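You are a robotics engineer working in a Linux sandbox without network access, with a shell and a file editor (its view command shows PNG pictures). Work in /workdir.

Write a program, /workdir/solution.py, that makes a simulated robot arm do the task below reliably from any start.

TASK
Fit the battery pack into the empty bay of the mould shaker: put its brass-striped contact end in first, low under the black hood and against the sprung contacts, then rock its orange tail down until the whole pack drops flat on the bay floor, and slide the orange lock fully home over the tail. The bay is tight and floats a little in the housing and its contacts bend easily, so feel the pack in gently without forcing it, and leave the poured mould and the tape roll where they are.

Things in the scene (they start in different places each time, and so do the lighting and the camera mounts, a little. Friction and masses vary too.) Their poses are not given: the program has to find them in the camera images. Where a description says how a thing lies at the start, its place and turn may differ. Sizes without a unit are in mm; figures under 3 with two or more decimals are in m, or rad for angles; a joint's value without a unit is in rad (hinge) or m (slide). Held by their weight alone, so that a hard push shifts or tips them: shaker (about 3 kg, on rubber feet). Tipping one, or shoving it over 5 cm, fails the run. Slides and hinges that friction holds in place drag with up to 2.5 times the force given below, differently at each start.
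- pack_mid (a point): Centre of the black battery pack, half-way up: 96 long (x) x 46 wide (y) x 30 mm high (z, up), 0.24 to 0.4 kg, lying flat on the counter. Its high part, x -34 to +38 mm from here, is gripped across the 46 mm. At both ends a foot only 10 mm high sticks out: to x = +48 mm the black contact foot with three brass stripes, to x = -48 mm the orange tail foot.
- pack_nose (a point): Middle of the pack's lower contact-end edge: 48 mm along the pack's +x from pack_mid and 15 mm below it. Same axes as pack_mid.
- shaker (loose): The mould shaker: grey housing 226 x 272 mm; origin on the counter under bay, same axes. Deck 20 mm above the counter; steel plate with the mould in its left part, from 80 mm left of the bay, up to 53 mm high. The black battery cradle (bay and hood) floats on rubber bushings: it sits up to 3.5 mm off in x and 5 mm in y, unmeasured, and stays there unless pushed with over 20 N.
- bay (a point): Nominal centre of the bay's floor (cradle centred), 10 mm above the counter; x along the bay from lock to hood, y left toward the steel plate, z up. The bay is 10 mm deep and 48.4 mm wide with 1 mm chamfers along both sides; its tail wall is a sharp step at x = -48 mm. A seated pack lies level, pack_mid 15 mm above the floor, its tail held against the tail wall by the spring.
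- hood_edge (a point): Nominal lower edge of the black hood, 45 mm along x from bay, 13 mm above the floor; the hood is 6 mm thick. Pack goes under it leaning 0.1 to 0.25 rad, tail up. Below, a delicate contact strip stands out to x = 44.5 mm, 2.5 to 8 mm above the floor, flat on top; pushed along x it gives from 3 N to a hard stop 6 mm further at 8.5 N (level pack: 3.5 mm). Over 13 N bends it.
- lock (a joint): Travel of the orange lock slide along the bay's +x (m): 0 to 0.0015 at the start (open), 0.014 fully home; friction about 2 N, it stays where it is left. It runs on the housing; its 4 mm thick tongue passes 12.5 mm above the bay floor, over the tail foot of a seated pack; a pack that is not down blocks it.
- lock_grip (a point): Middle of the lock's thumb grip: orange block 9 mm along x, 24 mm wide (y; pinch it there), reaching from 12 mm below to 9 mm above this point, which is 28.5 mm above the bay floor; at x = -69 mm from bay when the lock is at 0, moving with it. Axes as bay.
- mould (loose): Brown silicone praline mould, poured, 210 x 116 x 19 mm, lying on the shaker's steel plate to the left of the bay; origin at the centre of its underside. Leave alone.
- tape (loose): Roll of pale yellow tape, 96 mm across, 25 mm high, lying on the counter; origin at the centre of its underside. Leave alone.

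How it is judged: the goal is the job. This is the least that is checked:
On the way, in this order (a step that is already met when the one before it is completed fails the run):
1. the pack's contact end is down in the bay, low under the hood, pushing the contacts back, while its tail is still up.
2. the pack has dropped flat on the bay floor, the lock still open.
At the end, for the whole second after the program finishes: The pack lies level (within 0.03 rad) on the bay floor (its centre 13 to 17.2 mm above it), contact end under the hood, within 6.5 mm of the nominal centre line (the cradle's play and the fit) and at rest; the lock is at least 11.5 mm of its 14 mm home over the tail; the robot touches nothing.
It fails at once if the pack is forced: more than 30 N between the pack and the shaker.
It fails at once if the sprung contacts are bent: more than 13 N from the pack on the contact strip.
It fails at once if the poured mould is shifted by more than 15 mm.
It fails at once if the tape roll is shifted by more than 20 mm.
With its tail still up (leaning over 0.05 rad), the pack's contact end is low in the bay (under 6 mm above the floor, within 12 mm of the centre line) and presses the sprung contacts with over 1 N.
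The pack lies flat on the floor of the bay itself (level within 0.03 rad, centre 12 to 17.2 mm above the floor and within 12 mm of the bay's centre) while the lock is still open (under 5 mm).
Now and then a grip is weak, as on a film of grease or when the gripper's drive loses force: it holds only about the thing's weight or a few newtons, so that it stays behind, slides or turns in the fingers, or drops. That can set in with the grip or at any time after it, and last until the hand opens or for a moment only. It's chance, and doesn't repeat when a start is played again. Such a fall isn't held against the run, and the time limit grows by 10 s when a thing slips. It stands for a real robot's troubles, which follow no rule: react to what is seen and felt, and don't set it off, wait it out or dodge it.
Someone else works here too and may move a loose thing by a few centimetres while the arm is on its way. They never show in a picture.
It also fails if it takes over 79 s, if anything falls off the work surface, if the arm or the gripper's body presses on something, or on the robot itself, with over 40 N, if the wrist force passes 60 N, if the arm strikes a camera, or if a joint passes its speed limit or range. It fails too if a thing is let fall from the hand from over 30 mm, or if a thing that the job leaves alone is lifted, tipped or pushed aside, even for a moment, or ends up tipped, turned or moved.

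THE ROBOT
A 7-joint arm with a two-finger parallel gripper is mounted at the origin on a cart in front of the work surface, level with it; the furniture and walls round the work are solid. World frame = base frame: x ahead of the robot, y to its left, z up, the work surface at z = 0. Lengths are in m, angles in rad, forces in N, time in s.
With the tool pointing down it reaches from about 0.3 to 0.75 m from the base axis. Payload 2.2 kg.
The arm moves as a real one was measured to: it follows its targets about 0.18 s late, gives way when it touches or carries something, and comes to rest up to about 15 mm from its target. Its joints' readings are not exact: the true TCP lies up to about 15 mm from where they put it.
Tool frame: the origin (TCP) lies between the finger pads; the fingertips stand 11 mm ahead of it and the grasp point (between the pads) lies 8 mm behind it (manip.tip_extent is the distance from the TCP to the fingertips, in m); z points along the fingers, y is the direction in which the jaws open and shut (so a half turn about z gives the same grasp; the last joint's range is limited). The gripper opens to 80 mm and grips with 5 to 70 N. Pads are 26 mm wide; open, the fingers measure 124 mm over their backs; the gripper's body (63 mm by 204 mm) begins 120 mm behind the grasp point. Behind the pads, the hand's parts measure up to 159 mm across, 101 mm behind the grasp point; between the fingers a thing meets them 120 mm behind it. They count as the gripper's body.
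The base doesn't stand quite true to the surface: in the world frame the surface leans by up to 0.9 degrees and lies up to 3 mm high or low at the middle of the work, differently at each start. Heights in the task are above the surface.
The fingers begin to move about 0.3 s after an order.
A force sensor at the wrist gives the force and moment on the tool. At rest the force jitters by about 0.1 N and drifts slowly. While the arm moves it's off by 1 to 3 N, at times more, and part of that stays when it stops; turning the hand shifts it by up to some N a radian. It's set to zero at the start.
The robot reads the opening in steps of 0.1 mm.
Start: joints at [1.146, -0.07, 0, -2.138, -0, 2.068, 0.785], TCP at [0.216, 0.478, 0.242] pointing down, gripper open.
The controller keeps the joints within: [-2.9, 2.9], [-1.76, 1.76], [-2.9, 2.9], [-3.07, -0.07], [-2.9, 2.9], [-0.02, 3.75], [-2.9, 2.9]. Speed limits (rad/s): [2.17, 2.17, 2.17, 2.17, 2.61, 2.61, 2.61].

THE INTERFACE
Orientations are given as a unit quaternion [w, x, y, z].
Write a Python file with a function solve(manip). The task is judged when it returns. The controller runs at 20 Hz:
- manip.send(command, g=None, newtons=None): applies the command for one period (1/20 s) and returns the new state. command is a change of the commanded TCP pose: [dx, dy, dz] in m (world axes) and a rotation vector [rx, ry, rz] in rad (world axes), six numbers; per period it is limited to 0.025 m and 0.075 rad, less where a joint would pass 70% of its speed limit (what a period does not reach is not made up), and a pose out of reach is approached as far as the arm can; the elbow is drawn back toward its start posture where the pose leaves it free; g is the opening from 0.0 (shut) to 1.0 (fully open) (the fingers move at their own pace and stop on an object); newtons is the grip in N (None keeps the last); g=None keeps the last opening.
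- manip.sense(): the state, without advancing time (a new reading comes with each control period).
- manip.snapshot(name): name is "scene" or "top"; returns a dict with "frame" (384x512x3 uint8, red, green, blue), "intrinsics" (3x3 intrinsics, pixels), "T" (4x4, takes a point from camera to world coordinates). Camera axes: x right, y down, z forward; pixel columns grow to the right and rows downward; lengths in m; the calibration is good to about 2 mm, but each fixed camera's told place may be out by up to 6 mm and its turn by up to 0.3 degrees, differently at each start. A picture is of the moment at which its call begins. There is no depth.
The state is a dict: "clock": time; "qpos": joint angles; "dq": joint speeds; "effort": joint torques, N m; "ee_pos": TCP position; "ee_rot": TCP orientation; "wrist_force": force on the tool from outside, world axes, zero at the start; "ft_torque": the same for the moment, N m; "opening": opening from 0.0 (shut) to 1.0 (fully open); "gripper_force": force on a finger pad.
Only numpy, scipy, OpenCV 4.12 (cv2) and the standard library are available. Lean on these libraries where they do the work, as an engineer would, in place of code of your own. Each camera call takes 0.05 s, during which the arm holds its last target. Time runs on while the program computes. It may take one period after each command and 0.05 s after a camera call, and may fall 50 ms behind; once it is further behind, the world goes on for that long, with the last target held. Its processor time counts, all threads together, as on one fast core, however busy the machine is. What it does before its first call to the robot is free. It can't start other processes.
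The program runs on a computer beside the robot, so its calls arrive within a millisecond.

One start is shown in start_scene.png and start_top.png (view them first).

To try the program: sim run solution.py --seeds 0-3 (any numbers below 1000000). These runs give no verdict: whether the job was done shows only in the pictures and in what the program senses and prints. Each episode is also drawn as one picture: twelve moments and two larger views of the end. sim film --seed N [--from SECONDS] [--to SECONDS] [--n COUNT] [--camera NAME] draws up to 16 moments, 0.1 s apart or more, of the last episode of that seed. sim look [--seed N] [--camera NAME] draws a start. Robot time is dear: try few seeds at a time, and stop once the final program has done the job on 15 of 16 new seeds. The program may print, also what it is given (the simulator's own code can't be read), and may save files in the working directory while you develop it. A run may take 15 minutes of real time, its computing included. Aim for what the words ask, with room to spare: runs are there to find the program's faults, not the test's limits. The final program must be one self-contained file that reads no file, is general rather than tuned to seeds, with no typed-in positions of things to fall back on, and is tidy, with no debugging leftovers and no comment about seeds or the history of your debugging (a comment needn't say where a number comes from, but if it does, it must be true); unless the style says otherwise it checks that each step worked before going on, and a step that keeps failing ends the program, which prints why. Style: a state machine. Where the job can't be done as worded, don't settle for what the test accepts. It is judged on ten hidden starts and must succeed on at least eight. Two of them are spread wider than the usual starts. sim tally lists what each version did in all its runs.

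View /workdir/start_scene.png

View /workdir/start_top.png

```bash
cd /workdir; ls -la; sim --help; sim run --help; sim look --help; sim film --help; nproc; python3 -V
```

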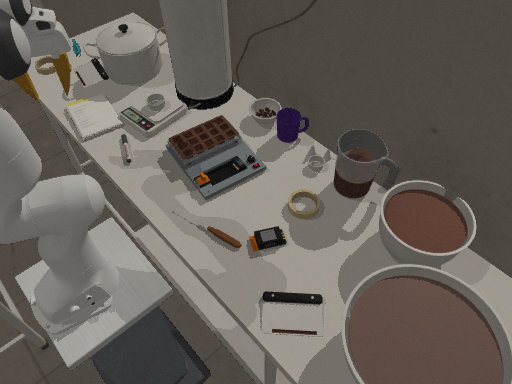

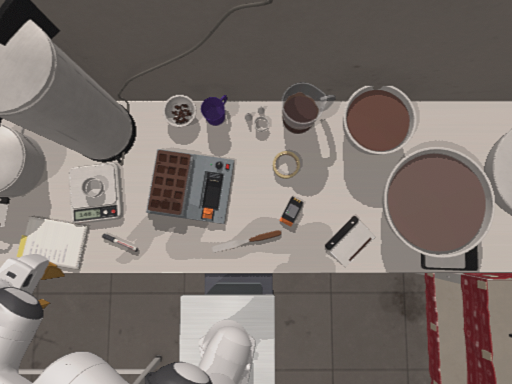

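```text
total 532
drwxr-xr-x  3 agent agent   4096 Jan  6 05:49 .
drwxr-xr-x 23 root  root    4096 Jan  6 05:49 ..
drwxr-xr-x  2 agent agent   4096 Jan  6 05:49 pics
-rw-r--r--  1 agent agent 288939 Jan  1  1970 start_scene.png
-rw-r--r--  1 agent agent 240161 Jan  1  1970 start_top.png
usage: sim [-h] {run,look,film,tally} ...

positional arguments:
  {run,look,film,tally}

options:
  -h, --help            show this help message and exit
usage: sim run [-h] [--seeds SEEDS] [--film] program

positional arguments:
  program

options:
  -h, --help     show this help message and exit
  --seeds SEEDS
  --film
usage: sim look [-h] [--seed SEED] [--camera CAMERA]

options:
  -h, --help       show this help message and exit
  --seed SEED
  --camera CAMERA
usage: sim film [-h] [--seed SEED] [--from START] [--to STOP] [--n N]
                [--camera CAMERA]

options:
  -h, --help       show this help message and exit
  --seed SEED
  --from START
  --to STOP
  --n N
  --camera CAMERA
4
Python 3.13.15
```

```bash
cd /workdir; ls pics; python3 -c "
import cv2,numpy as np
a=cv2.imread('start_top.png');b=cv2.imread('start_scene.png')
print(a.shape)
A=cv2.resize(a[140:240,140:320],None,fx=7,fy=7,interpolation=cv2.INTER_CUBIC)
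B=cv2.resize(b[110:260,150:330],None,fx=7,fy=7,interpolation=cv2.INTER_CUBIC)
cv2.imwrite('z.png',np.vstack([A,B]))
"; sim look --seed 1; sim look --seed 2 --camera top; ls pics; python3 -c "import matplotlib; print(1)"; pip list 2>/dev/null
```

View /workdir/z.png

```text
(384, 512, 3)
picture: /workdir/pics/look_1.png
picture: /workdir/pics/look_2.png
look_1.png
look_2.png
Traceback (most recent call last):
  File "<string>", line 1, in <module>
    import matplotlib; print(1)
    ^^^^^^^^^^^^^^^^^
ModuleNotFoundError: No module named 'matplotlib'
```

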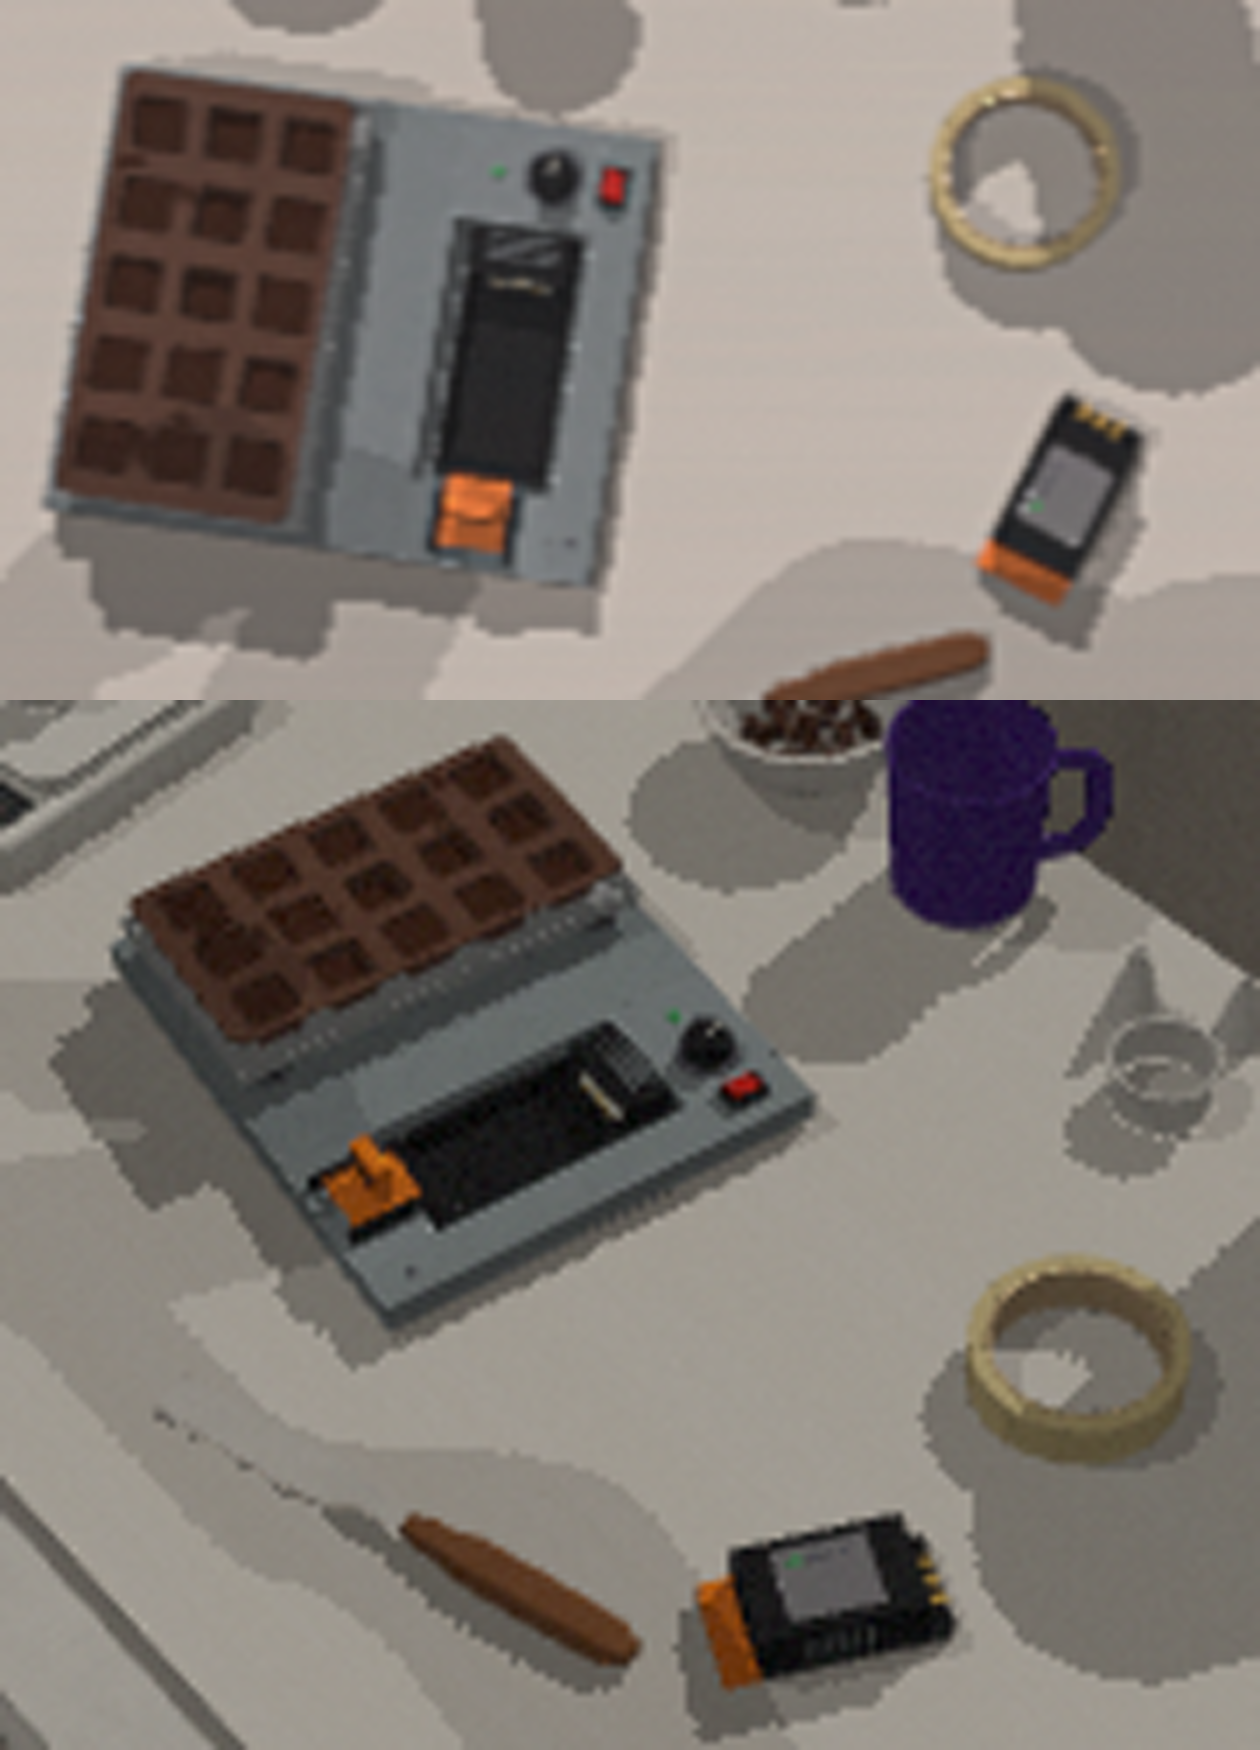

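```bash
cd /workdir; mkdir -p data; cat > grab.py <<'E'
import numpy as np, pickle, os, glob
def solve(manip):
    s=manip.sense()
    d={n:manip.snapshot(n) for n in ('top','scene')}
    d['top2']=manip.snapshot('top')
    d['s']=s
    k=len(glob.glob('/workdir/data/*.pkl'))
    import hashlib
    h=hashlib.md5(np.asarray(d['top']['T']).tobytes()).hexdigest()[:6]
    pickle.dump(d,open(f'/workdir/data/s_{h}.pkl','wb'))
    print(h, s, manip.tip_extent, [a for a in dir(manip) if a[0]!='_'])
    for n in ('top','scene'): print(n,np.round(d[n]['intrinsics'],2).tolist(),np.round(d[n]['T'],4).tolist())
E
time sim run grab.py --seeds 0-11; ls data pics
```

View /workdir/pics/look_1.png

```text
seed 0: ran (1.45 s)
  peaks (forces smoothed over 0.04 s; joint_speed as a share of its limit): {'wrist_N': 0.03, 'joint_speed': 0.0}
  printed:
    15eaa1 {'clock': 0.0, 'qpos': array([ 1.14599896e+00, -7.10484246e-02,  2.09314928e-06, -2.13731056e+00,
           -1.33735091e-07,  2.06786792e+00,  7.85001925e-01]), 'dq': array([-0.00131871, -0.00106202, -0.00125866, -0.00031876,  0.0005681 ,
            0.00265393,  0.00019897]), 'effort': array([ -0.1103627 , -27.77589467,  -0.16785139,  22.3764287 ,
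             0.56437574,   2.3012286 ,   0.12260286]), 'ee_pos': array([0.21653128, 0.47869501, 0.24291065]), 'ee_rot': array([-4.35179692e-04,  8.40278243e-01,  5.42154803e-01,  6.74721686e-04]), 'wrist_force': array([0., 0., 0.]), 'ft_torque': array([-0.00350505, -0.00226719, -0.00527215]), 'gripper_force': 0.0, 'opening': 1.0005714285714284} 0.011 ['PlanningError', 'send', 'sense', 'snapshot', 'tip_extent']
    top [[398.88, 0.0, 261.16], [0.0, 398.88, 184.43], [0.0, 0.0, 1.0]] [[0.0027, -0.994, 0.1093, 0.3708], [-1.0, -0.0019, 0.0067, -0.0925], [-0.0065, -0.1093, -0.994, 1.3656], [0.0, 0.0, 0.0, 1.0]]
    scene [[419.3, 0.0, 254.46], [0.0, 419.3, 196.43], [0.0, 0.0, 1.0]] [[0.7509, -0.5164, 0.4118, -0.0117], [-0.6598, -0.5594, 0.5017, -0.7195], [-0.0287, -0.6484, -0.7607, 0.9776], [0.0, 0.0, 0.0, 1.0]]
seed 1: ran (1.45 s)
  peaks (forces smoothed over 0.04 s; joint_speed as a share of its limit): {'wrist_N': 0.04, 'joint_speed': 0.0}
  printed:
    a16c17 {'clock': 0.0, 'qpos': array([ 1.14600043e+00, -7.10368190e-02,  3.67694234e-07, -2.13730742e+00,
            2.57655623e-07,  2.06787424e+00,  7.84999398e-01]), 'dq': array([-0.00123225,  0.00013059,  0.00160109,  0.00133343,  0.00051603,
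            0.00087806,  0.00076462]), 'effort': array([ -0.32769062, -27.41367151,  -0.39180525,  22.47896779,
             0.57092123,   2.33509384,   0.1225711 ]), 'ee_pos': array([0.2165322 , 0.47869696, 0.24290658]), 'ee_rot': array([-4.34794835e-04,  8.40277676e-01,  5.42155683e-01,  6.73696877e-04]), 'wrist_force': array([0., 0., 0.]), 'ft_torque': array([ 0.00520261, -0.01190332,  0.00352172]), 'gripper_force': 0.0, 'opening': 1.0005714285714284} 0.011 ['PlanningError', 'send', 'sense', 'snapshot', 'tip_extent']
    top [[398.88, 0.0, 261.16], [0.0, 398.88, 184.43], [0.0, 0.0, 1.0]] [[-0.0192, -0.9972, 0.0726, 0.3871], [-0.9998, 0.0187, -0.0074, -0.0907], [0.0061, -0.0728, -0.9973, 1.3597], [0.0, 0.0, 0.0, 1.0]]
    scene [[419.3, 0.0, 254.46], [0.0, 419.3, 196.43], [0.0, 0.0, 1.0]] [[0.7562, -0.5058, 0.4151, 0.0165], [-0.6542, -0.5731, 0.4935, -0.6922], [-0.0117, -0.6447, -0.7643, 0.9891], [0.0, 0.0, 0.0, 1.0]]
seed 2: ran (1.45 s)
  peaks (forces smoothed over 0.04 s; joint_speed as a share of its limit): {'wrist_N': 0.04, 'joint_speed': 0.0}
  printed:
    aded68 {'clock': 0.0, 'qpos': array([ 1.14600194e+00, -7.10492595e-02,  1.35188975e-06, -2.13731167e+00,
           -1.02313561e-06,  2.06787257e+00,  7.85000322e-01]), 'dq': array([ 0.00095296,  0.00031841,  0.00088977, -0.00077822,  0.00067373,
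            0.00104817, -0.00015041]), 'effort': array([ -0.05696495, -27.85592029,  -0.12023118,  22.35435995,
             0.56682936,   2.29464127,   0.11374574]), 'ee_pos': array([0.21653081, 0.47869635, 0.24291099]), 'ee_rot': array([-4.36062706e-04,  8.40277086e-01,  5.42156593e-01,  6.76762545e-04]), 'wrist_force': array([0., 0., 0.]), 'ft_torque': array([ 0.00131026,  0.0068357 , -0.00372298]), 'gripper_force': 0.0, 'opening': 1.0005714285714284} 0.011 ['PlanningError', 'send', 'sense', 'snapshot', 'tip_extent']
    top [[398.88, 0.0, 261.16], [0.0, 398.88, 184.43], [0.0, 0.0, 1.0]] [[-0.0293, -0.9936, 0.1088, 0.3528], [-0.9994, 0.0309, 0.0131, -0.1138], [-0.0164, -0.1084, -0.994, 1.3861], [0.0, 0.0, 0.0, 1.0]]
    scene [[419.3, 0.0, 254.46], [0.0, 419.3, 196.43], [0.0, 0.0, 1.0]] [[0.7618, -0.4931, 0.4201, -0.0192], [-0.6478, -0.5769, 0.4975, -0.7219], [-0.003, -0.6512, -0.7589, 0.9801], [0.0, 0.0, 0.0, 1.0]]
seed 3: ran (1.45 s)
  peaks (forces smoothed over 0.04 s; joint_speed as a share of its limit): {'wrist_N': 0.05, 'joint_speed': 0.0}
  printed:
    6bcfbb {'clock': 0.0, 'qpos': array([ 1.14599742e+00, -7.10494341e-02, -3.78077233e-05, -2.13731265e+00,
            2.02601171e-06,  2.06787028e+00,  7.85000692e-01]), 'dq': array([ 2.81911215e-04,  1.15205123e-03, -2.63696189e-04, -2.42775763e-04,
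           -5.37926831e-05, -9.28553597e-05, -1.69793926e-04]), 'effort': array([  0.33887302, -27.83781498,   0.29436136,  22.34904325,
             0.5760506 ,   2.2991441 ,   0.12249561]), 'ee_pos': array([0.21655038, 0.47868631, 0.24291042]), 'ee_rot': array([-4.37500906e-04,  8.40289393e-01,  5.42137519e-01,  6.73987012e-04]), 'wrist_force': array([0., 0., 0.]), 'ft_torque': array([-0.00346256, -0.00481358, -0.00736081]), 'gripper_force': 0.0, 'opening': 1.0005714285714284} 0.011 ['PlanningError', 'send', 'sense', 'snapshot', 'tip_extent']
    top [[398.88, 0.0, 261.16], [0.0, 398.88, 184.43], [0.0, 0.0, 1.0]] [[-0.0124, -0.9941, 0.1074, 0.3512], [-0.9999, 0.0132, 0.0068, -0.1057], [-0.0082, -0.1073, -0.9942, 1.3776], [0.0, 0.0, 0.0, 1.0]]
    scene [[419.3, 0.0, 254.46], [0.0, 419.3, 196.43], [0.0, 0.0, 1.0]] [[0.7849, -0.4518, 0.424, -0.0217], [-0.619, -0.6021, 0.5043, -0.7042], [0.0274, -0.6582, -0.7523, 0.9801], [0.0, 0.0, 0.0, 1.0]]
seed 4: ran (1.45 s)
  peaks (forces smoothed over 0.04 s; joint_speed as a share of its limit): {'wrist_N': 0.03, 'joint_speed': 0.0}
  printed:
    16e8f9 {'clock': 0.0, 'qpos': array([ 1.14600043e+00, -7.10365386e-02,  8.87082538e-07, -2.13730546e+00,
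            6.80112966e-07,  2.06787328e+00,  7.84997717e-01]), 'dq': array([-3.62413594e-04, -4.39748709e-04, -6.76408162e-04,  1.69312324e-04,
            1.54946176e-04, -3.48488428e-06, -5.67717617e-05]), 'effort': array([ -0.21280631, -27.42437133,  -0.28332751,  22.4726726 ,
             0.56476789,   2.34336423,   0.11159732]), 'ee_pos': array([0.21653207, 0.47869755, 0.24290726]), 'ee_rot': array([-4.35129875e-04,  8.40277134e-01,  5.42156521e-01,  6.73908402e-04]), 'wrist_force': array([0., 0., 0.]), 'ft_torque': array([ 0.01367209, -0.00981987,  0.01468226]), 'gripper_force': 0.0, 'opening': 1.0005714285714284} 0.011 ['PlanningError', 'send', 'sense', 'snapshot', 'tip_extent']
    top [[398.88, 0.0, 261.16], [0.0, 398.88, 184.43], [0.0, 0.0, 1.0]] [[-0.0328, -0.9942, 0.1027, 0.3844], [-0.9994, 0.0317, -0.0114, -0.09], [0.0081, -0.103, -0.9946, 1.359], [0.0, 0.0, 0.0, 1.0]]
    scene [[419.3, 0.0, 254.46], [0.0, 419.3, 196.43], [0.0, 0.0, 1.0]] [[0.7566, -0.5126, 0.4059, 0.0083], [-0.6539, -0.5904, 0.4731, -0.6865], [-0.0029, -0.6234, -0.7819, 1.0132], [0.0, 0.0, 0.0, 1.0]]
seed 5: ran (1.45 s)
  peaks (forces smoothed over 0.04 s; joint_speed as a share of its limit): {'wrist_N': 0.03, 'joint_speed': 0.0}
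  printed:
    136b76 {'clock': 0.0, 'qpos': array([ 1.14600064e+00, -7.10514060e-02,  4.50045754e-07, -2.13731409e+00,
            9.73844744e-07,  2.06786941e+00,  7.84997206e-01]), 'dq': array([-0.0006657 , -0.00252134,  0.00047044, -0.00057501,  0.00058383,
           -0.00107349, -0.00071681]), 'effort': array([ -0.15261011, -27.89159875,  -0.21919473,  22.3350012 ,
             0.55861362,   2.29042115,   0.12620404]), 'ee_pos': array([0.21653073, 0.47869446, 0.24291071]), 'ee_rot': array([-4.35893764e-04,  8.40277096e-01,  5.42156580e-01,  6.74826075e-04]), 'wrist_force': array([0., 0., 0.]), 'ft_torque': array([-0.00115545,  0.00309277,  0.00495774]), 'gripper_force': 0.0, 'opening': 1.0005714285714284} 0.011 ['PlanningError', 'send', 'sense', 'snapshot', 'tip_extent']
    top [[398.88, 0.0, 261.16], [0.0, 398.88, 184.43], [0.0, 0.0, 1.0]] [[-0.0198, -0.9929, 0.117, 0.3472], [-0.9997, 0.021, 0.0087, -0.1112], [-0.0111, -0.1168, -0.9931, 1.3841], [0.0, 0.0, 0.0, 1.0]]
    scene [[419.3, 0.0, 254.46], [0.0, 419.3, 196.43], [0.0, 0.0, 1.0]] [[0.7414, -0.5091, 0.4372, -0.0048], [-0.6708, -0.5447, 0.5033, -0.6963], [-0.0181, -0.6664, -0.7454, 0.9729], [0.0, 0.0, 0.0, 1.0]]
seed 6: ran (1.45 s)
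  peaks (forces smoothed over 0.04 s; joint_speed as a share of its limit): {'wrist_N': 0.04, 'joint_speed': 0.0}
  printed:
    2e7a1a {'clock': 0.0, 'qpos': array([ 1.14599889e+00, -7.10417060e-02,  5.63276608e-07, -2.13730795e+00,
           -1.81184900e-06,  2.06787350e+00,  7.84999504e-01]), 'dq': array([ 3.85747661e-05, -8.38113815e-04, -5.80773522e-04,  1.02940530e-05,
           -6.55287734e-07, -6.41348563e-05,  3.84686776e-04]), 'effort': array([ -0.31012821, -27.51590174,  -0.38662383,  22.44407937,
             0.55581169,   2.32803894,   0.11698889]), 'ee_pos': array([0.21653327, 0.47869647, 0.24290883]), 'ee_rot': array([-4.35006121e-04,  8.40277803e-01,  5.42155483e-01,  6.75716417e-04]), 'wrist_force': array([0., 0., 0.]), 'ft_torque': array([0.00601495, 0.00218891, 0.00278977]), 'gripper_force': 0.0, 'opening': 1.0005714285714284} 0.011 ['PlanningError', 'send', 'sense', 'snapshot', 'tip_extent']
    top [[398.88, 0.0, 261.16], [0.0, 398.88, 184.43], [0.0, 0.0, 1.0]] [[0.0238, -0.9954, 0.0926, 0.3695], [-0.9997, -0.0232, 0.0072, -0.1157], [-0.0051, -0.0927, -0.9957, 1.3897], [0.0, 0.0, 0.0, 1.0]]
    scene [[419.3, 0.0, 254.46], [0.0, 419.3, 196.43], [0.0, 0.0, 1.0]] [[0.7486, -0.5214, 0.4095, 0.0166], [-0.6626, -0.5677, 0.4885, -0.6861], [-0.0223, -0.637, -0.7705, 1.0114], [0.0, 0.0, 0.0, 1.0]]
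seed 7: ran (1.45 s)
  peaks (forces smoothed over 0.04 s; joint_speed as a share of its limit): {'wrist_N': 0.03, 'joint_speed': 0.0}
  printed:
    9ca460 {'clock': 0.0, 'qpos': array([ 1.14599944e+00, -7.10514487e-02,  1.75156415e-08, -2.13731582e+00,
            5.59710084e-07,  2.06786987e+00,  7.84999614e-01]), 'dq': array([ 1.69108909e-04,  3.33839754e-04,  1.38337070e-03,  7.37014233e-05,
            9.79317373e-04,  9.00887091e-04, -7.32457497e-04]), 'effort': array([ 5.47965125e-02, -2.79505179e+01, -2.57308719e-02,  2.23385392e+01,
            5.63403393e-01,  2.27718402e+00,  1.23039892e-01]), 'ee_pos': array([0.21653136, 0.47869355, 0.24290997]), 'ee_rot': array([-4.35420677e-04,  8.40278137e-01,  5.42154966e-01,  6.74399809e-04]), 'wrist_force': array([0., 0., 0.]), 'ft_torque': array([-0.00734229,  0.00491702,  0.01332053]), 'gripper_force': 0.0, 'opening': 1.0005714285714284} 0.011 ['PlanningError', 'send', 'sense', 'snapshot', 'tip_extent']
    top [[398.88, 0.0, 261.16], [0.0, 398.88, 184.43], [0.0, 0.0, 1.0]] [[-0.0159, -0.995, 0.0988, 0.362], [-0.9998, 0.0144, -0.0152, -0.0994], [0.0137, -0.0991, -0.995, 1.3556], [0.0, 0.0, 0.0, 1.0]]
    scene [[419.3, 0.0, 254.46], [0.0, 419.3, 196.43], [0.0, 0.0, 1.0]] [[0.7319, -0.5107, 0.451, -0.0327], [-0.6812, -0.5347, 0.5, -0.7165], [-0.0142, -0.6732, -0.7393, 0.9671], [0.0, 0.0, 0.0, 1.0]]
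seed 8: ran (1.45 s)
  peaks (forces smoothed over 0.04 s; joint_speed as a share of its limit): {'wrist_N': 0.06, 'joint_speed': 0.0}
  printed:
    29ce46 {'clock': 0.0, 'qpos': array([ 1.14600042e+00, -7.10397978e-02, -2.13546596e-06, -2.13730654e+00,
            1.29745847e-06,  2.06787457e+00,  7.85000954e-01]), 'dq': array([ 0.00010307,  0.00013343,  0.00017361,  0.00082175,  0.00064904,
           -0.00125754, -0.00143637]), 'effort': array([ -0.12096155, -27.49854706,  -0.20000771,  22.4441466 ,
             0.57121913,   2.32701732,   0.1152166 ]), 'ee_pos': array([0.21653348, 0.47869718, 0.24290858]), 'ee_rot': array([-4.36390979e-04,  8.40278911e-01,  5.42153766e-01,  6.75164296e-04]), 'wrist_force': array([0., 0., 0.]), 'ft_torque': array([-0.00150397,  0.00808919, -0.00860306]), 'gripper_force': 0.0, 'opening': 1.0005714285714284} 0.011 ['PlanningError', 'send', 'sense', 'snapshot', 'tip_extent']
    top [[398.88, 0.0, 261.16], [0.0, 398.88, 184.43], [0.0, 0.0, 1.0]] [[-0.0288, -0.9928, 0.116, 0.3529], [-0.9995, 0.0271, -0.0158, -0.0852], [0.0125, -0.1164, -0.9931, 1.3773], [0.0, 0.0, 0.0, 1.0]]
    scene [[419.3, 0.0, 254.46], [0.0, 419.3, 196.43], [0.0, 0.0, 1.0]] [[0.7416, -0.5027, 0.4443, -0.0216], [-0.6707, -0.5679, 0.4771, -0.6906], [0.0124, -0.6518, -0.7583, 1.0033], [0.0, 0.0, 0.0, 1.0]]
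seed 9: ran (1.45 s)
  peaks (forces smoothed over 0.04 s; joint_speed as a share of its limit): {'wrist_N': 0.03, 'joint_speed': 0.0}
  printed:
    ed53e2 {'clock': 0.0, 'qpos': array([ 1.14600180e+00, -7.10357918e-02,  2.63720473e-06, -2.13730298e+00,
           -1.45306967e-06,  2.06787480e+00,  7.85000228e-01]), 'dq': array([-4.42419197e-04, -2.73405721e-04,  3.38759194e-04, -6.80090318e-04,
            6.13890762e-05,  4.56535946e-04,  3.23800053e-04]), 'effort': array([ -0.22394178, -27.34520899,  -0.27383329,  22.49377704,
             0.56362156,   2.33401596,   0.11061395]), 'ee_pos': array([0.21653161, 0.47869931, 0.24290816]), 'ee_rot': array([-4.35175000e-04,  8.40276695e-01,  5.42157200e-01,  6.75818716e-04]), 'wrist_force': array([0., 0., 0.]), 'ft_torque': array([ 0.00285965,  0.00845359, -0.00049192]), 'gripper_force': 0.0, 'opening': 1.0005714285714284} 0.011 ['PlanningError', 'send', 'sense', 'snapshot', 'tip_extent']
    top [[398.88, 0.0, 261.16], [0.0, 398.88, 184.43], [0.0, 0.0, 1.0]] [[0.0101, -0.9938, 0.1106, 0.3584], [-0.9999, -0.0093, 0.0081, -0.0908], [-0.007, -0.1107, -0.9938, 1.3829], [0.0, 0.0, 0.0, 1.0]]
    scene [[419.3, 0.0, 254.46], [0.0, 419.3, 196.43], [0.0, 0.0, 1.0]] [[0.7446, -0.5203, 0.4182, -0.0055], [-0.6675, -0.5732, 0.4754, -0.6739], [-0.0076, -0.6331, -0.774, 0.988], [0.0, 0.0, 0.0, 1.0]]
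seed 10: ran (1.45 s)
  peaks (forces smoothed over 0.04 s; joint_speed as a share of its limit): {'wrist_N': 0.03, 'joint_speed': 0.0}
  printed:
    8fe7d7 {'clock': 0.0, 'qpos': array([ 1.14600026e+00, -7.10415627e-02,  5.38946438e-07, -2.13730741e+00,
            9.45337618e-07,  2.06786967e+00,  7.84998788e-01]), 'dq': array([ 7.70442362e-04, -3.82270557e-04,  2.90922988e-04,  1.47886449e-04,
           -1.47492773e-05, -7.32982135e-05, -5.65869995e-04]), 'effort': array([ -0.33021956, -27.59254856,  -0.41105124,  22.41334401,
             0.56705242,   2.32044434,   0.11129664]), 'ee_pos': array([0.21653167, 0.47869616, 0.24290867]), 'ee_rot': array([-4.35093159e-04,  8.40277601e-01,  5.42155799e-01,  6.73613209e-04]), 'wrist_force': array([0., 0., 0.]), 'ft_torque': array([ 0.00837336, -0.00851987,  0.00682566]), 'gripper_force': 0.0, 'opening': 1.0005714285714284} 0.011 ['PlanningError', 'send', 'sense', 'snapshot', 'tip_extent']
    top [[398.88, 0.0, 261.16], [0.0, 398.88, 184.43], [0.0, 0.0, 1.0]] [[-0.0293, -0.9953, 0.0926, 0.3736], [-0.9996, 0.0286, -0.0085, -0.105], [0.0058, -0.0928, -0.9957, 1.3916], [0.0, 0.0, 0.0, 1.0]]
    scene [[419.3, 0.0, 254.46], [0.0, 419.3, 196.43], [0.0, 0.0, 1.0]] [[0.7521, -0.4958, 0.4342, -0.0151], [-0.659, -0.5731, 0.4872, -0.6958], [0.0073, -0.6525, -0.7577, 0.9823], [0.0, 0.0, 0.0, 1.0]]
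seed 11: ran (1.45 s)
  peaks (forces smoothed over 0.04 s; joint_speed as a share of its limit): {'wrist_N': 0.05, 'joint_speed': 0.0}
  printed:
    d6100c {'clock': 0.0, 'qpos': array([ 1.14600190e+00, -7.10407901e-02, -1.96899662e-05, -2.13731169e+00,
            8.30897130e-07,  2.06787310e+00,  7.84999682e-01]), 'dq': array([-1.06323434e-03, -1.64332973e-03, -1.75198721e-04, -5.23811961e-04,
           -3.16495188e-04, -4.44938576e-05, -1.04650986e-03]), 'effort': array([  0.20615068, -27.51973767,   0.13331321,  22.44925145,
             0.56602552,   2.31287365,   0.11759333]), 'ee_pos': array([0.21654012, 0.47869146, 0.24290658]), 'ee_rot': array([-4.35209960e-04,  8.40282853e-01,  5.42147660e-01,  6.72575856e-04]), 'wrist_force': array([0., 0., 0.]), 'ft_torque': array([ 0.00166018, -0.01246052, -0.00850225]), 'gripper_force': 0.0, 'opening': 1.0005714285714284} 0.011 ['PlanningError', 'send', 'sense', 'snapshot', 'tip_extent']
    top [[398.88, 0.0, 261.16], [0.0, 398.88, 184.43], [0.0, 0.0, 1.0]] [[0.01, -0.9911, 0.133, 0.3398], [-0.9999, -0.0106, -0.004, -0.0882], [0.0054, -0.1329, -0.9911, 1.3526], [0.0, 0.0, 0.0, 1.0]]
    scene [[419.3, 0.0, 254.46], [0.0, 419.3, 196.43], [0.0, 0.0, 1.0]] [[0.7691, -0.4792, 0.423, -0.0305], [-0.6388, -0.597, 0.4853, -0.6827], [0.0199, -0.6435, -0.7652, 0.9979], [0.0, 0.0, 0.0, 1.0]]
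12 run
data:
s_136b76.pkl
s_15eaa1.pkl
s_16e8f9.pkl
s_29ce46.pkl
s_2e7a1a.pkl
s_6bcfbb.pkl
s_8fe7d7.pkl
s_9ca460.pkl
s_a16c17.pkl
s_aded68.pkl
s_d6100c.pkl
s_ed53e2.pkl

pics:
look_1.png
look_2.png

real	0m28.184s
user	0m0.032s
sys	0m0.012s
```

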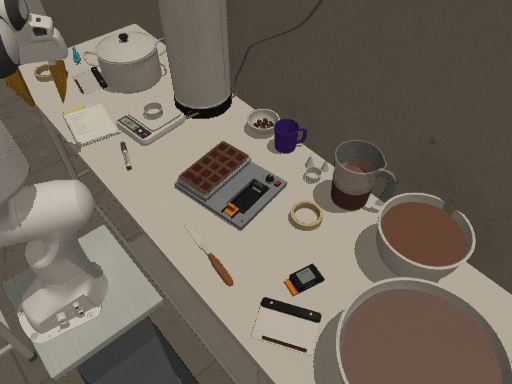

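```bash
cd /workdir; i=0; for h in 15eaa1 a16c17 aded68 6bcfbb 16e8f9 136b76 2e7a1a 9ca460 29ce46 ed53e2 8fe7d7 d6100c; do mv data/s_$h.pkl data/s$i.pkl; i=$((i+1)); done
cat > u.py <<'E'
import numpy as np, cv2, pickle
def load(i): return pickle.load(open(f'/workdir/data/s{i}.pkl','rb'))
def proj(c,P):
    T=np.asarray(c['T']);K=np.asarray(c['intrinsics'])
    q=(P-T[:3,3])@T[:3,:3]
    return (q@K.T)[...,:2]/q[...,2:]
def rect(c,x0,x1,y0,y1,z,res,org=(0,0),yaw=0,interp=cv2.INTER_CUBIC):
    xs=np.arange(x1,x0,-res);ys=np.arange(y1,y0,-res)
    X,Y=np.meshgrid(xs,ys,indexing='ij')
    cs,sn=np.cos(yaw),np.sin(yaw)
    uv=proj(c,np.stack([org[0]+cs*X-sn*Y,org[1]+sn*X+cs*Y,X*0+z],-1)).astype(np.float32)
    return cv2.remap(np.ascontiguousarray(c['frame'][...,::-1]),uv[...,0],uv[...,1],interp)
def tile(L,n):
    L=list(L)
    while len(L)%n: L.append(L[0]*0)
    return np.vstack([np.hstack(L[i:i+n]) for i in range(0,len(L),n)])
E
python3 -c "
from u import *
cv2.imwrite('z.png',tile([rect(load(i)['top'],.28,.72,-.42,.35,.02,.0013) for i in range(12)],3))
d=load(0);print((d['top']['frame'].astype(float)-d['top2']['frame']).std())
"
```

View /workdir/z.png

```text
0.8812411047297638
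```

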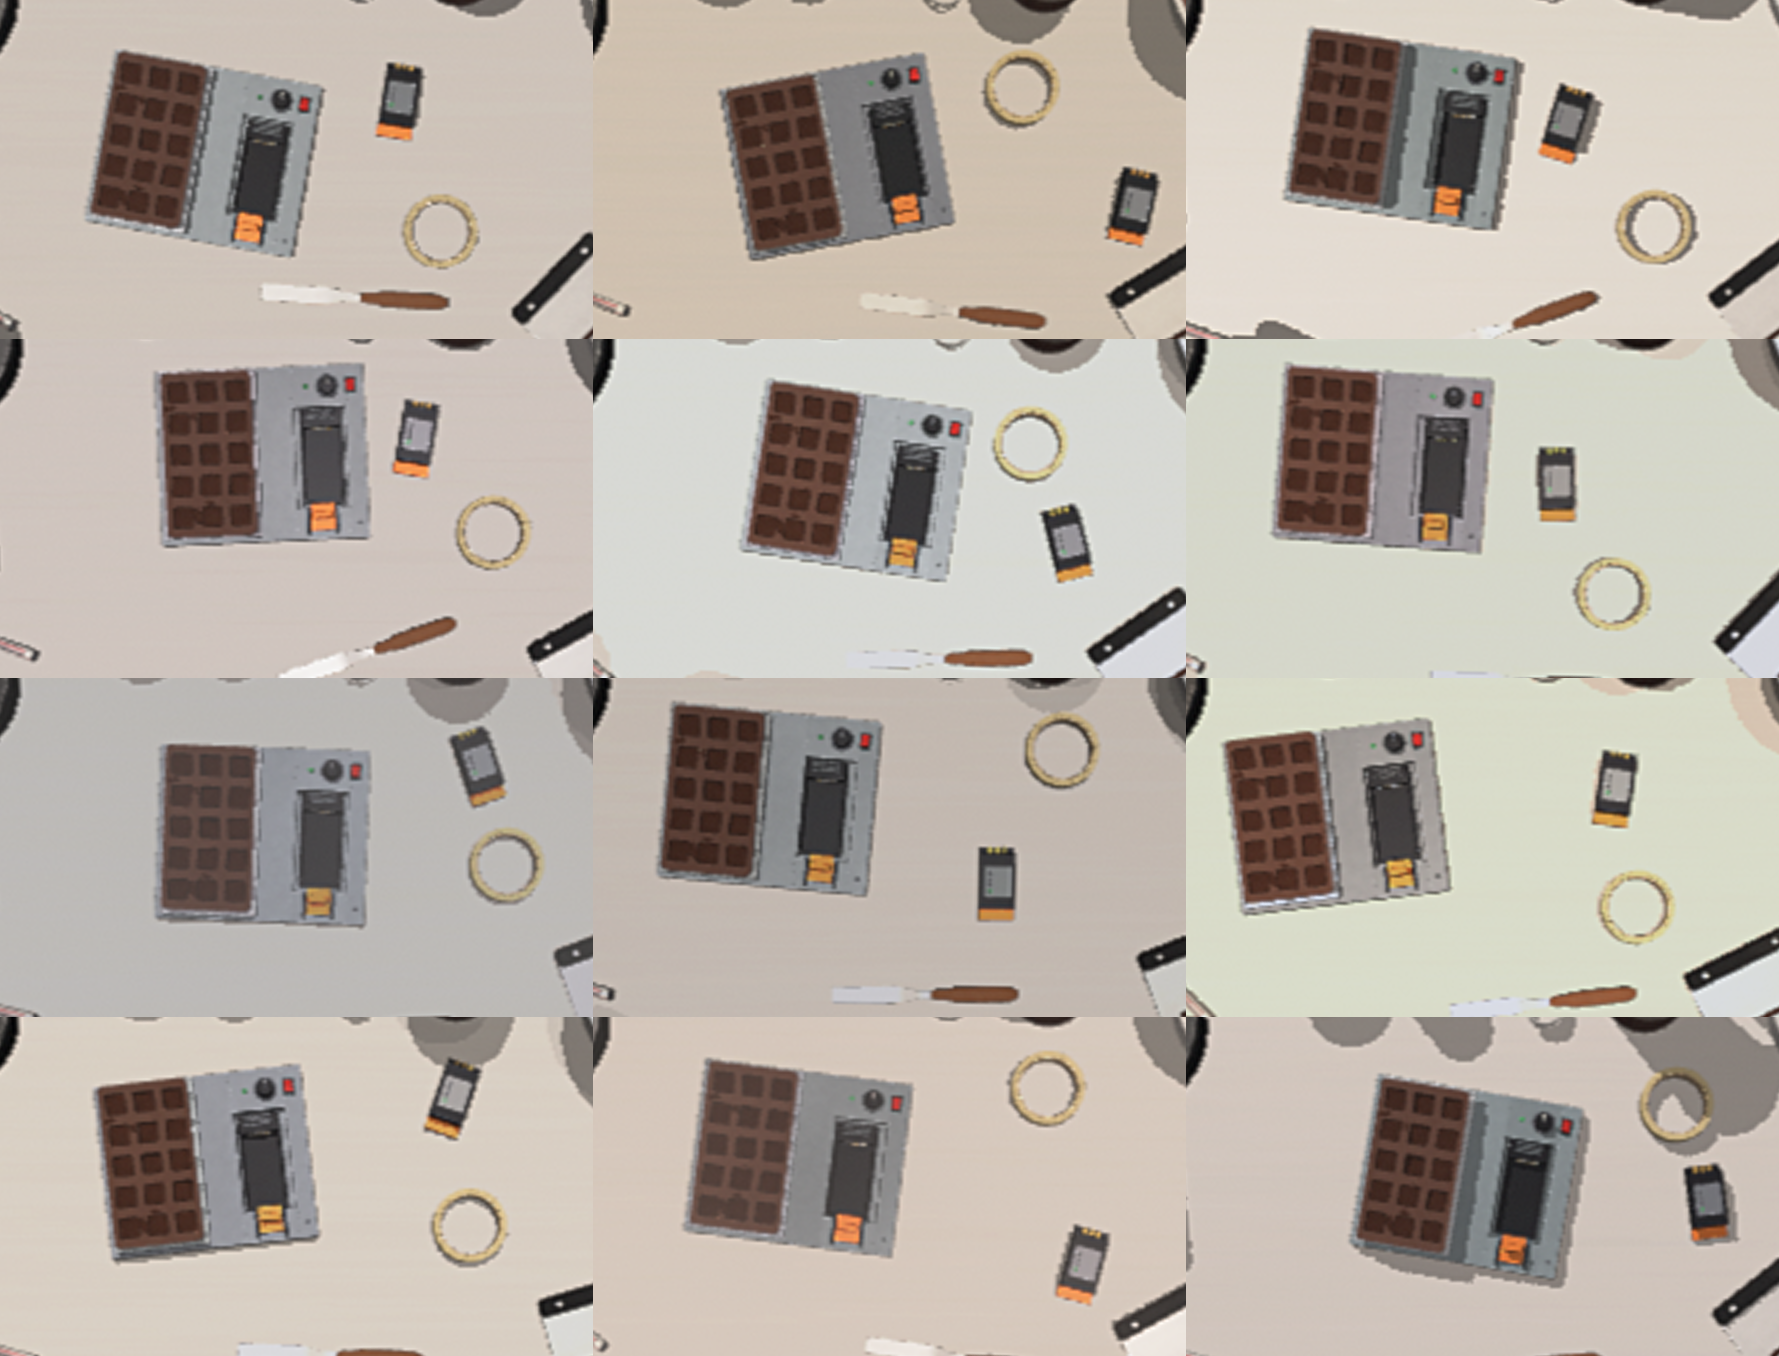

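```bash
cd /workdir; cat > t1.py <<'E'
from u import *
def back(c,uv,z):
    T=np.asarray(c['T']);K=np.asarray(c['intrinsics'])
    d=T[:3,:3]@np.linalg.solve(K,[uv[0],uv[1],1]);return T[:3,3]+d*(z-T[2,3])/d[2]
L=[];L2=[];poses={}
for i in range(12):
    d=load(i);c=d['top']
    im=rect(c,.3,.72,-.15,.35,.02,.001)
    f=im.astype(np.float32);b,g,r=f[...,0],f[...,1],f[...,2]
    def blobs(m):
        n,l,s,ce=cv2.connectedComponentsWithStats(m.astype(np.uint8));o=np.argsort(-s[1:,4])+1
        return [(s[k,4],np.array([.72-ce[k,1]*.001,.35-ce[k,0]*.001])) for k in o]
    O=blobs((r>150)&(r>1.9*b)&(r-b>90)&(g>0.38*r));R=blobs((r>110)&(g<.42*r)&(b<.42*r)&(abs(g-b)<15))
    O=max(O[:2],key=lambda o:o[1][1])
    v=R[0][1]-O[1];print(i,O,R[0],np.linalg.norm(v))
    yaw=np.arctan2(v[1],v[0])+0.26
    org=O[1]+.07*np.array([np.cos(yaw),np.sin(yaw)])
    poses[i]=(*org,yaw)
    L.append(rect(c,-.11,.15,-.07,.09,.02,.0005,org,yaw));L2.append(rect(d['scene'],-.11,.15,-.07,.09,.02,.0005,org,yaw))
g=lambda x:(255*(x/255.)**.6).astype(np.uint8)
cv2.imwrite('z.png',g(tile(L[:6]+L2[:6]+L[6:],6)))
pickle.dump(poses,open('data/rough.pk','wb'))
E
python3 t1.py
```

View /workdir/z.png

```text
0 (np.int32(1072), array([0.42498694, 0.02754291])) (np.int32(139), array([ 0.58480576, -0.04497842])) 0.1755032667287399
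1 (np.int32(979), array([ 0.44892646, -0.05630235])) (np.int32(149), array([ 0.62361745, -0.06701342])) 0.17501905757355088
2 (np.int32(967), array([0.45919131, 0.01104137])) (np.int32(126), array([ 0.62140476, -0.05671429])) 0.17579542401672818
3 (np.int32(1062), array([ 0.48963748, -0.06945574])) (np.int32(126), array([ 0.66190476, -0.10436508])) 0.17576882356869325
4 (np.int32(900), array([ 0.44358222, -0.05282667])) (np.int32(134), array([ 0.60373134, -0.12007463])) 0.17369521906964808
5 (np.int32(938), array([0.47659915, 0.02662687])) (np.int32(133), array([ 0.64254135, -0.02812782])) 0.17474235712234262
6 (np.int32(296), array([ 0.42013851, -0.06308784])) (np.int32(71), array([ 0.59977465, -0.11164789])) 0.1860839035995826
7 (np.int32(882), array([0.47312585, 0.05420635])) (np.int32(126), array([ 0.63949206, -0.00345238])) 0.17607454683181728
8 (np.int32(913), array([0.46693428, 0.07212158])) (np.int32(147), array([0.64046259, 0.04985034])) 0.17495164975511038
9 (np.int32(844), array([ 0.45852133, -0.00115403])) (np.int32(129), array([ 0.63137984, -0.02396124])) 0.17435663491909106
10 (np.int32(1048), array([0.44524237, 0.01950095])) (np.int32(112), array([ 0.60821429, -0.04364286])) 0.17477696470562304
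11 (np.int32(841), array([ 0.41979548, -0.07250892])) (np.int32(137), array([ 0.57858394, -0.1439854 ])) 0.17413403669282787
```

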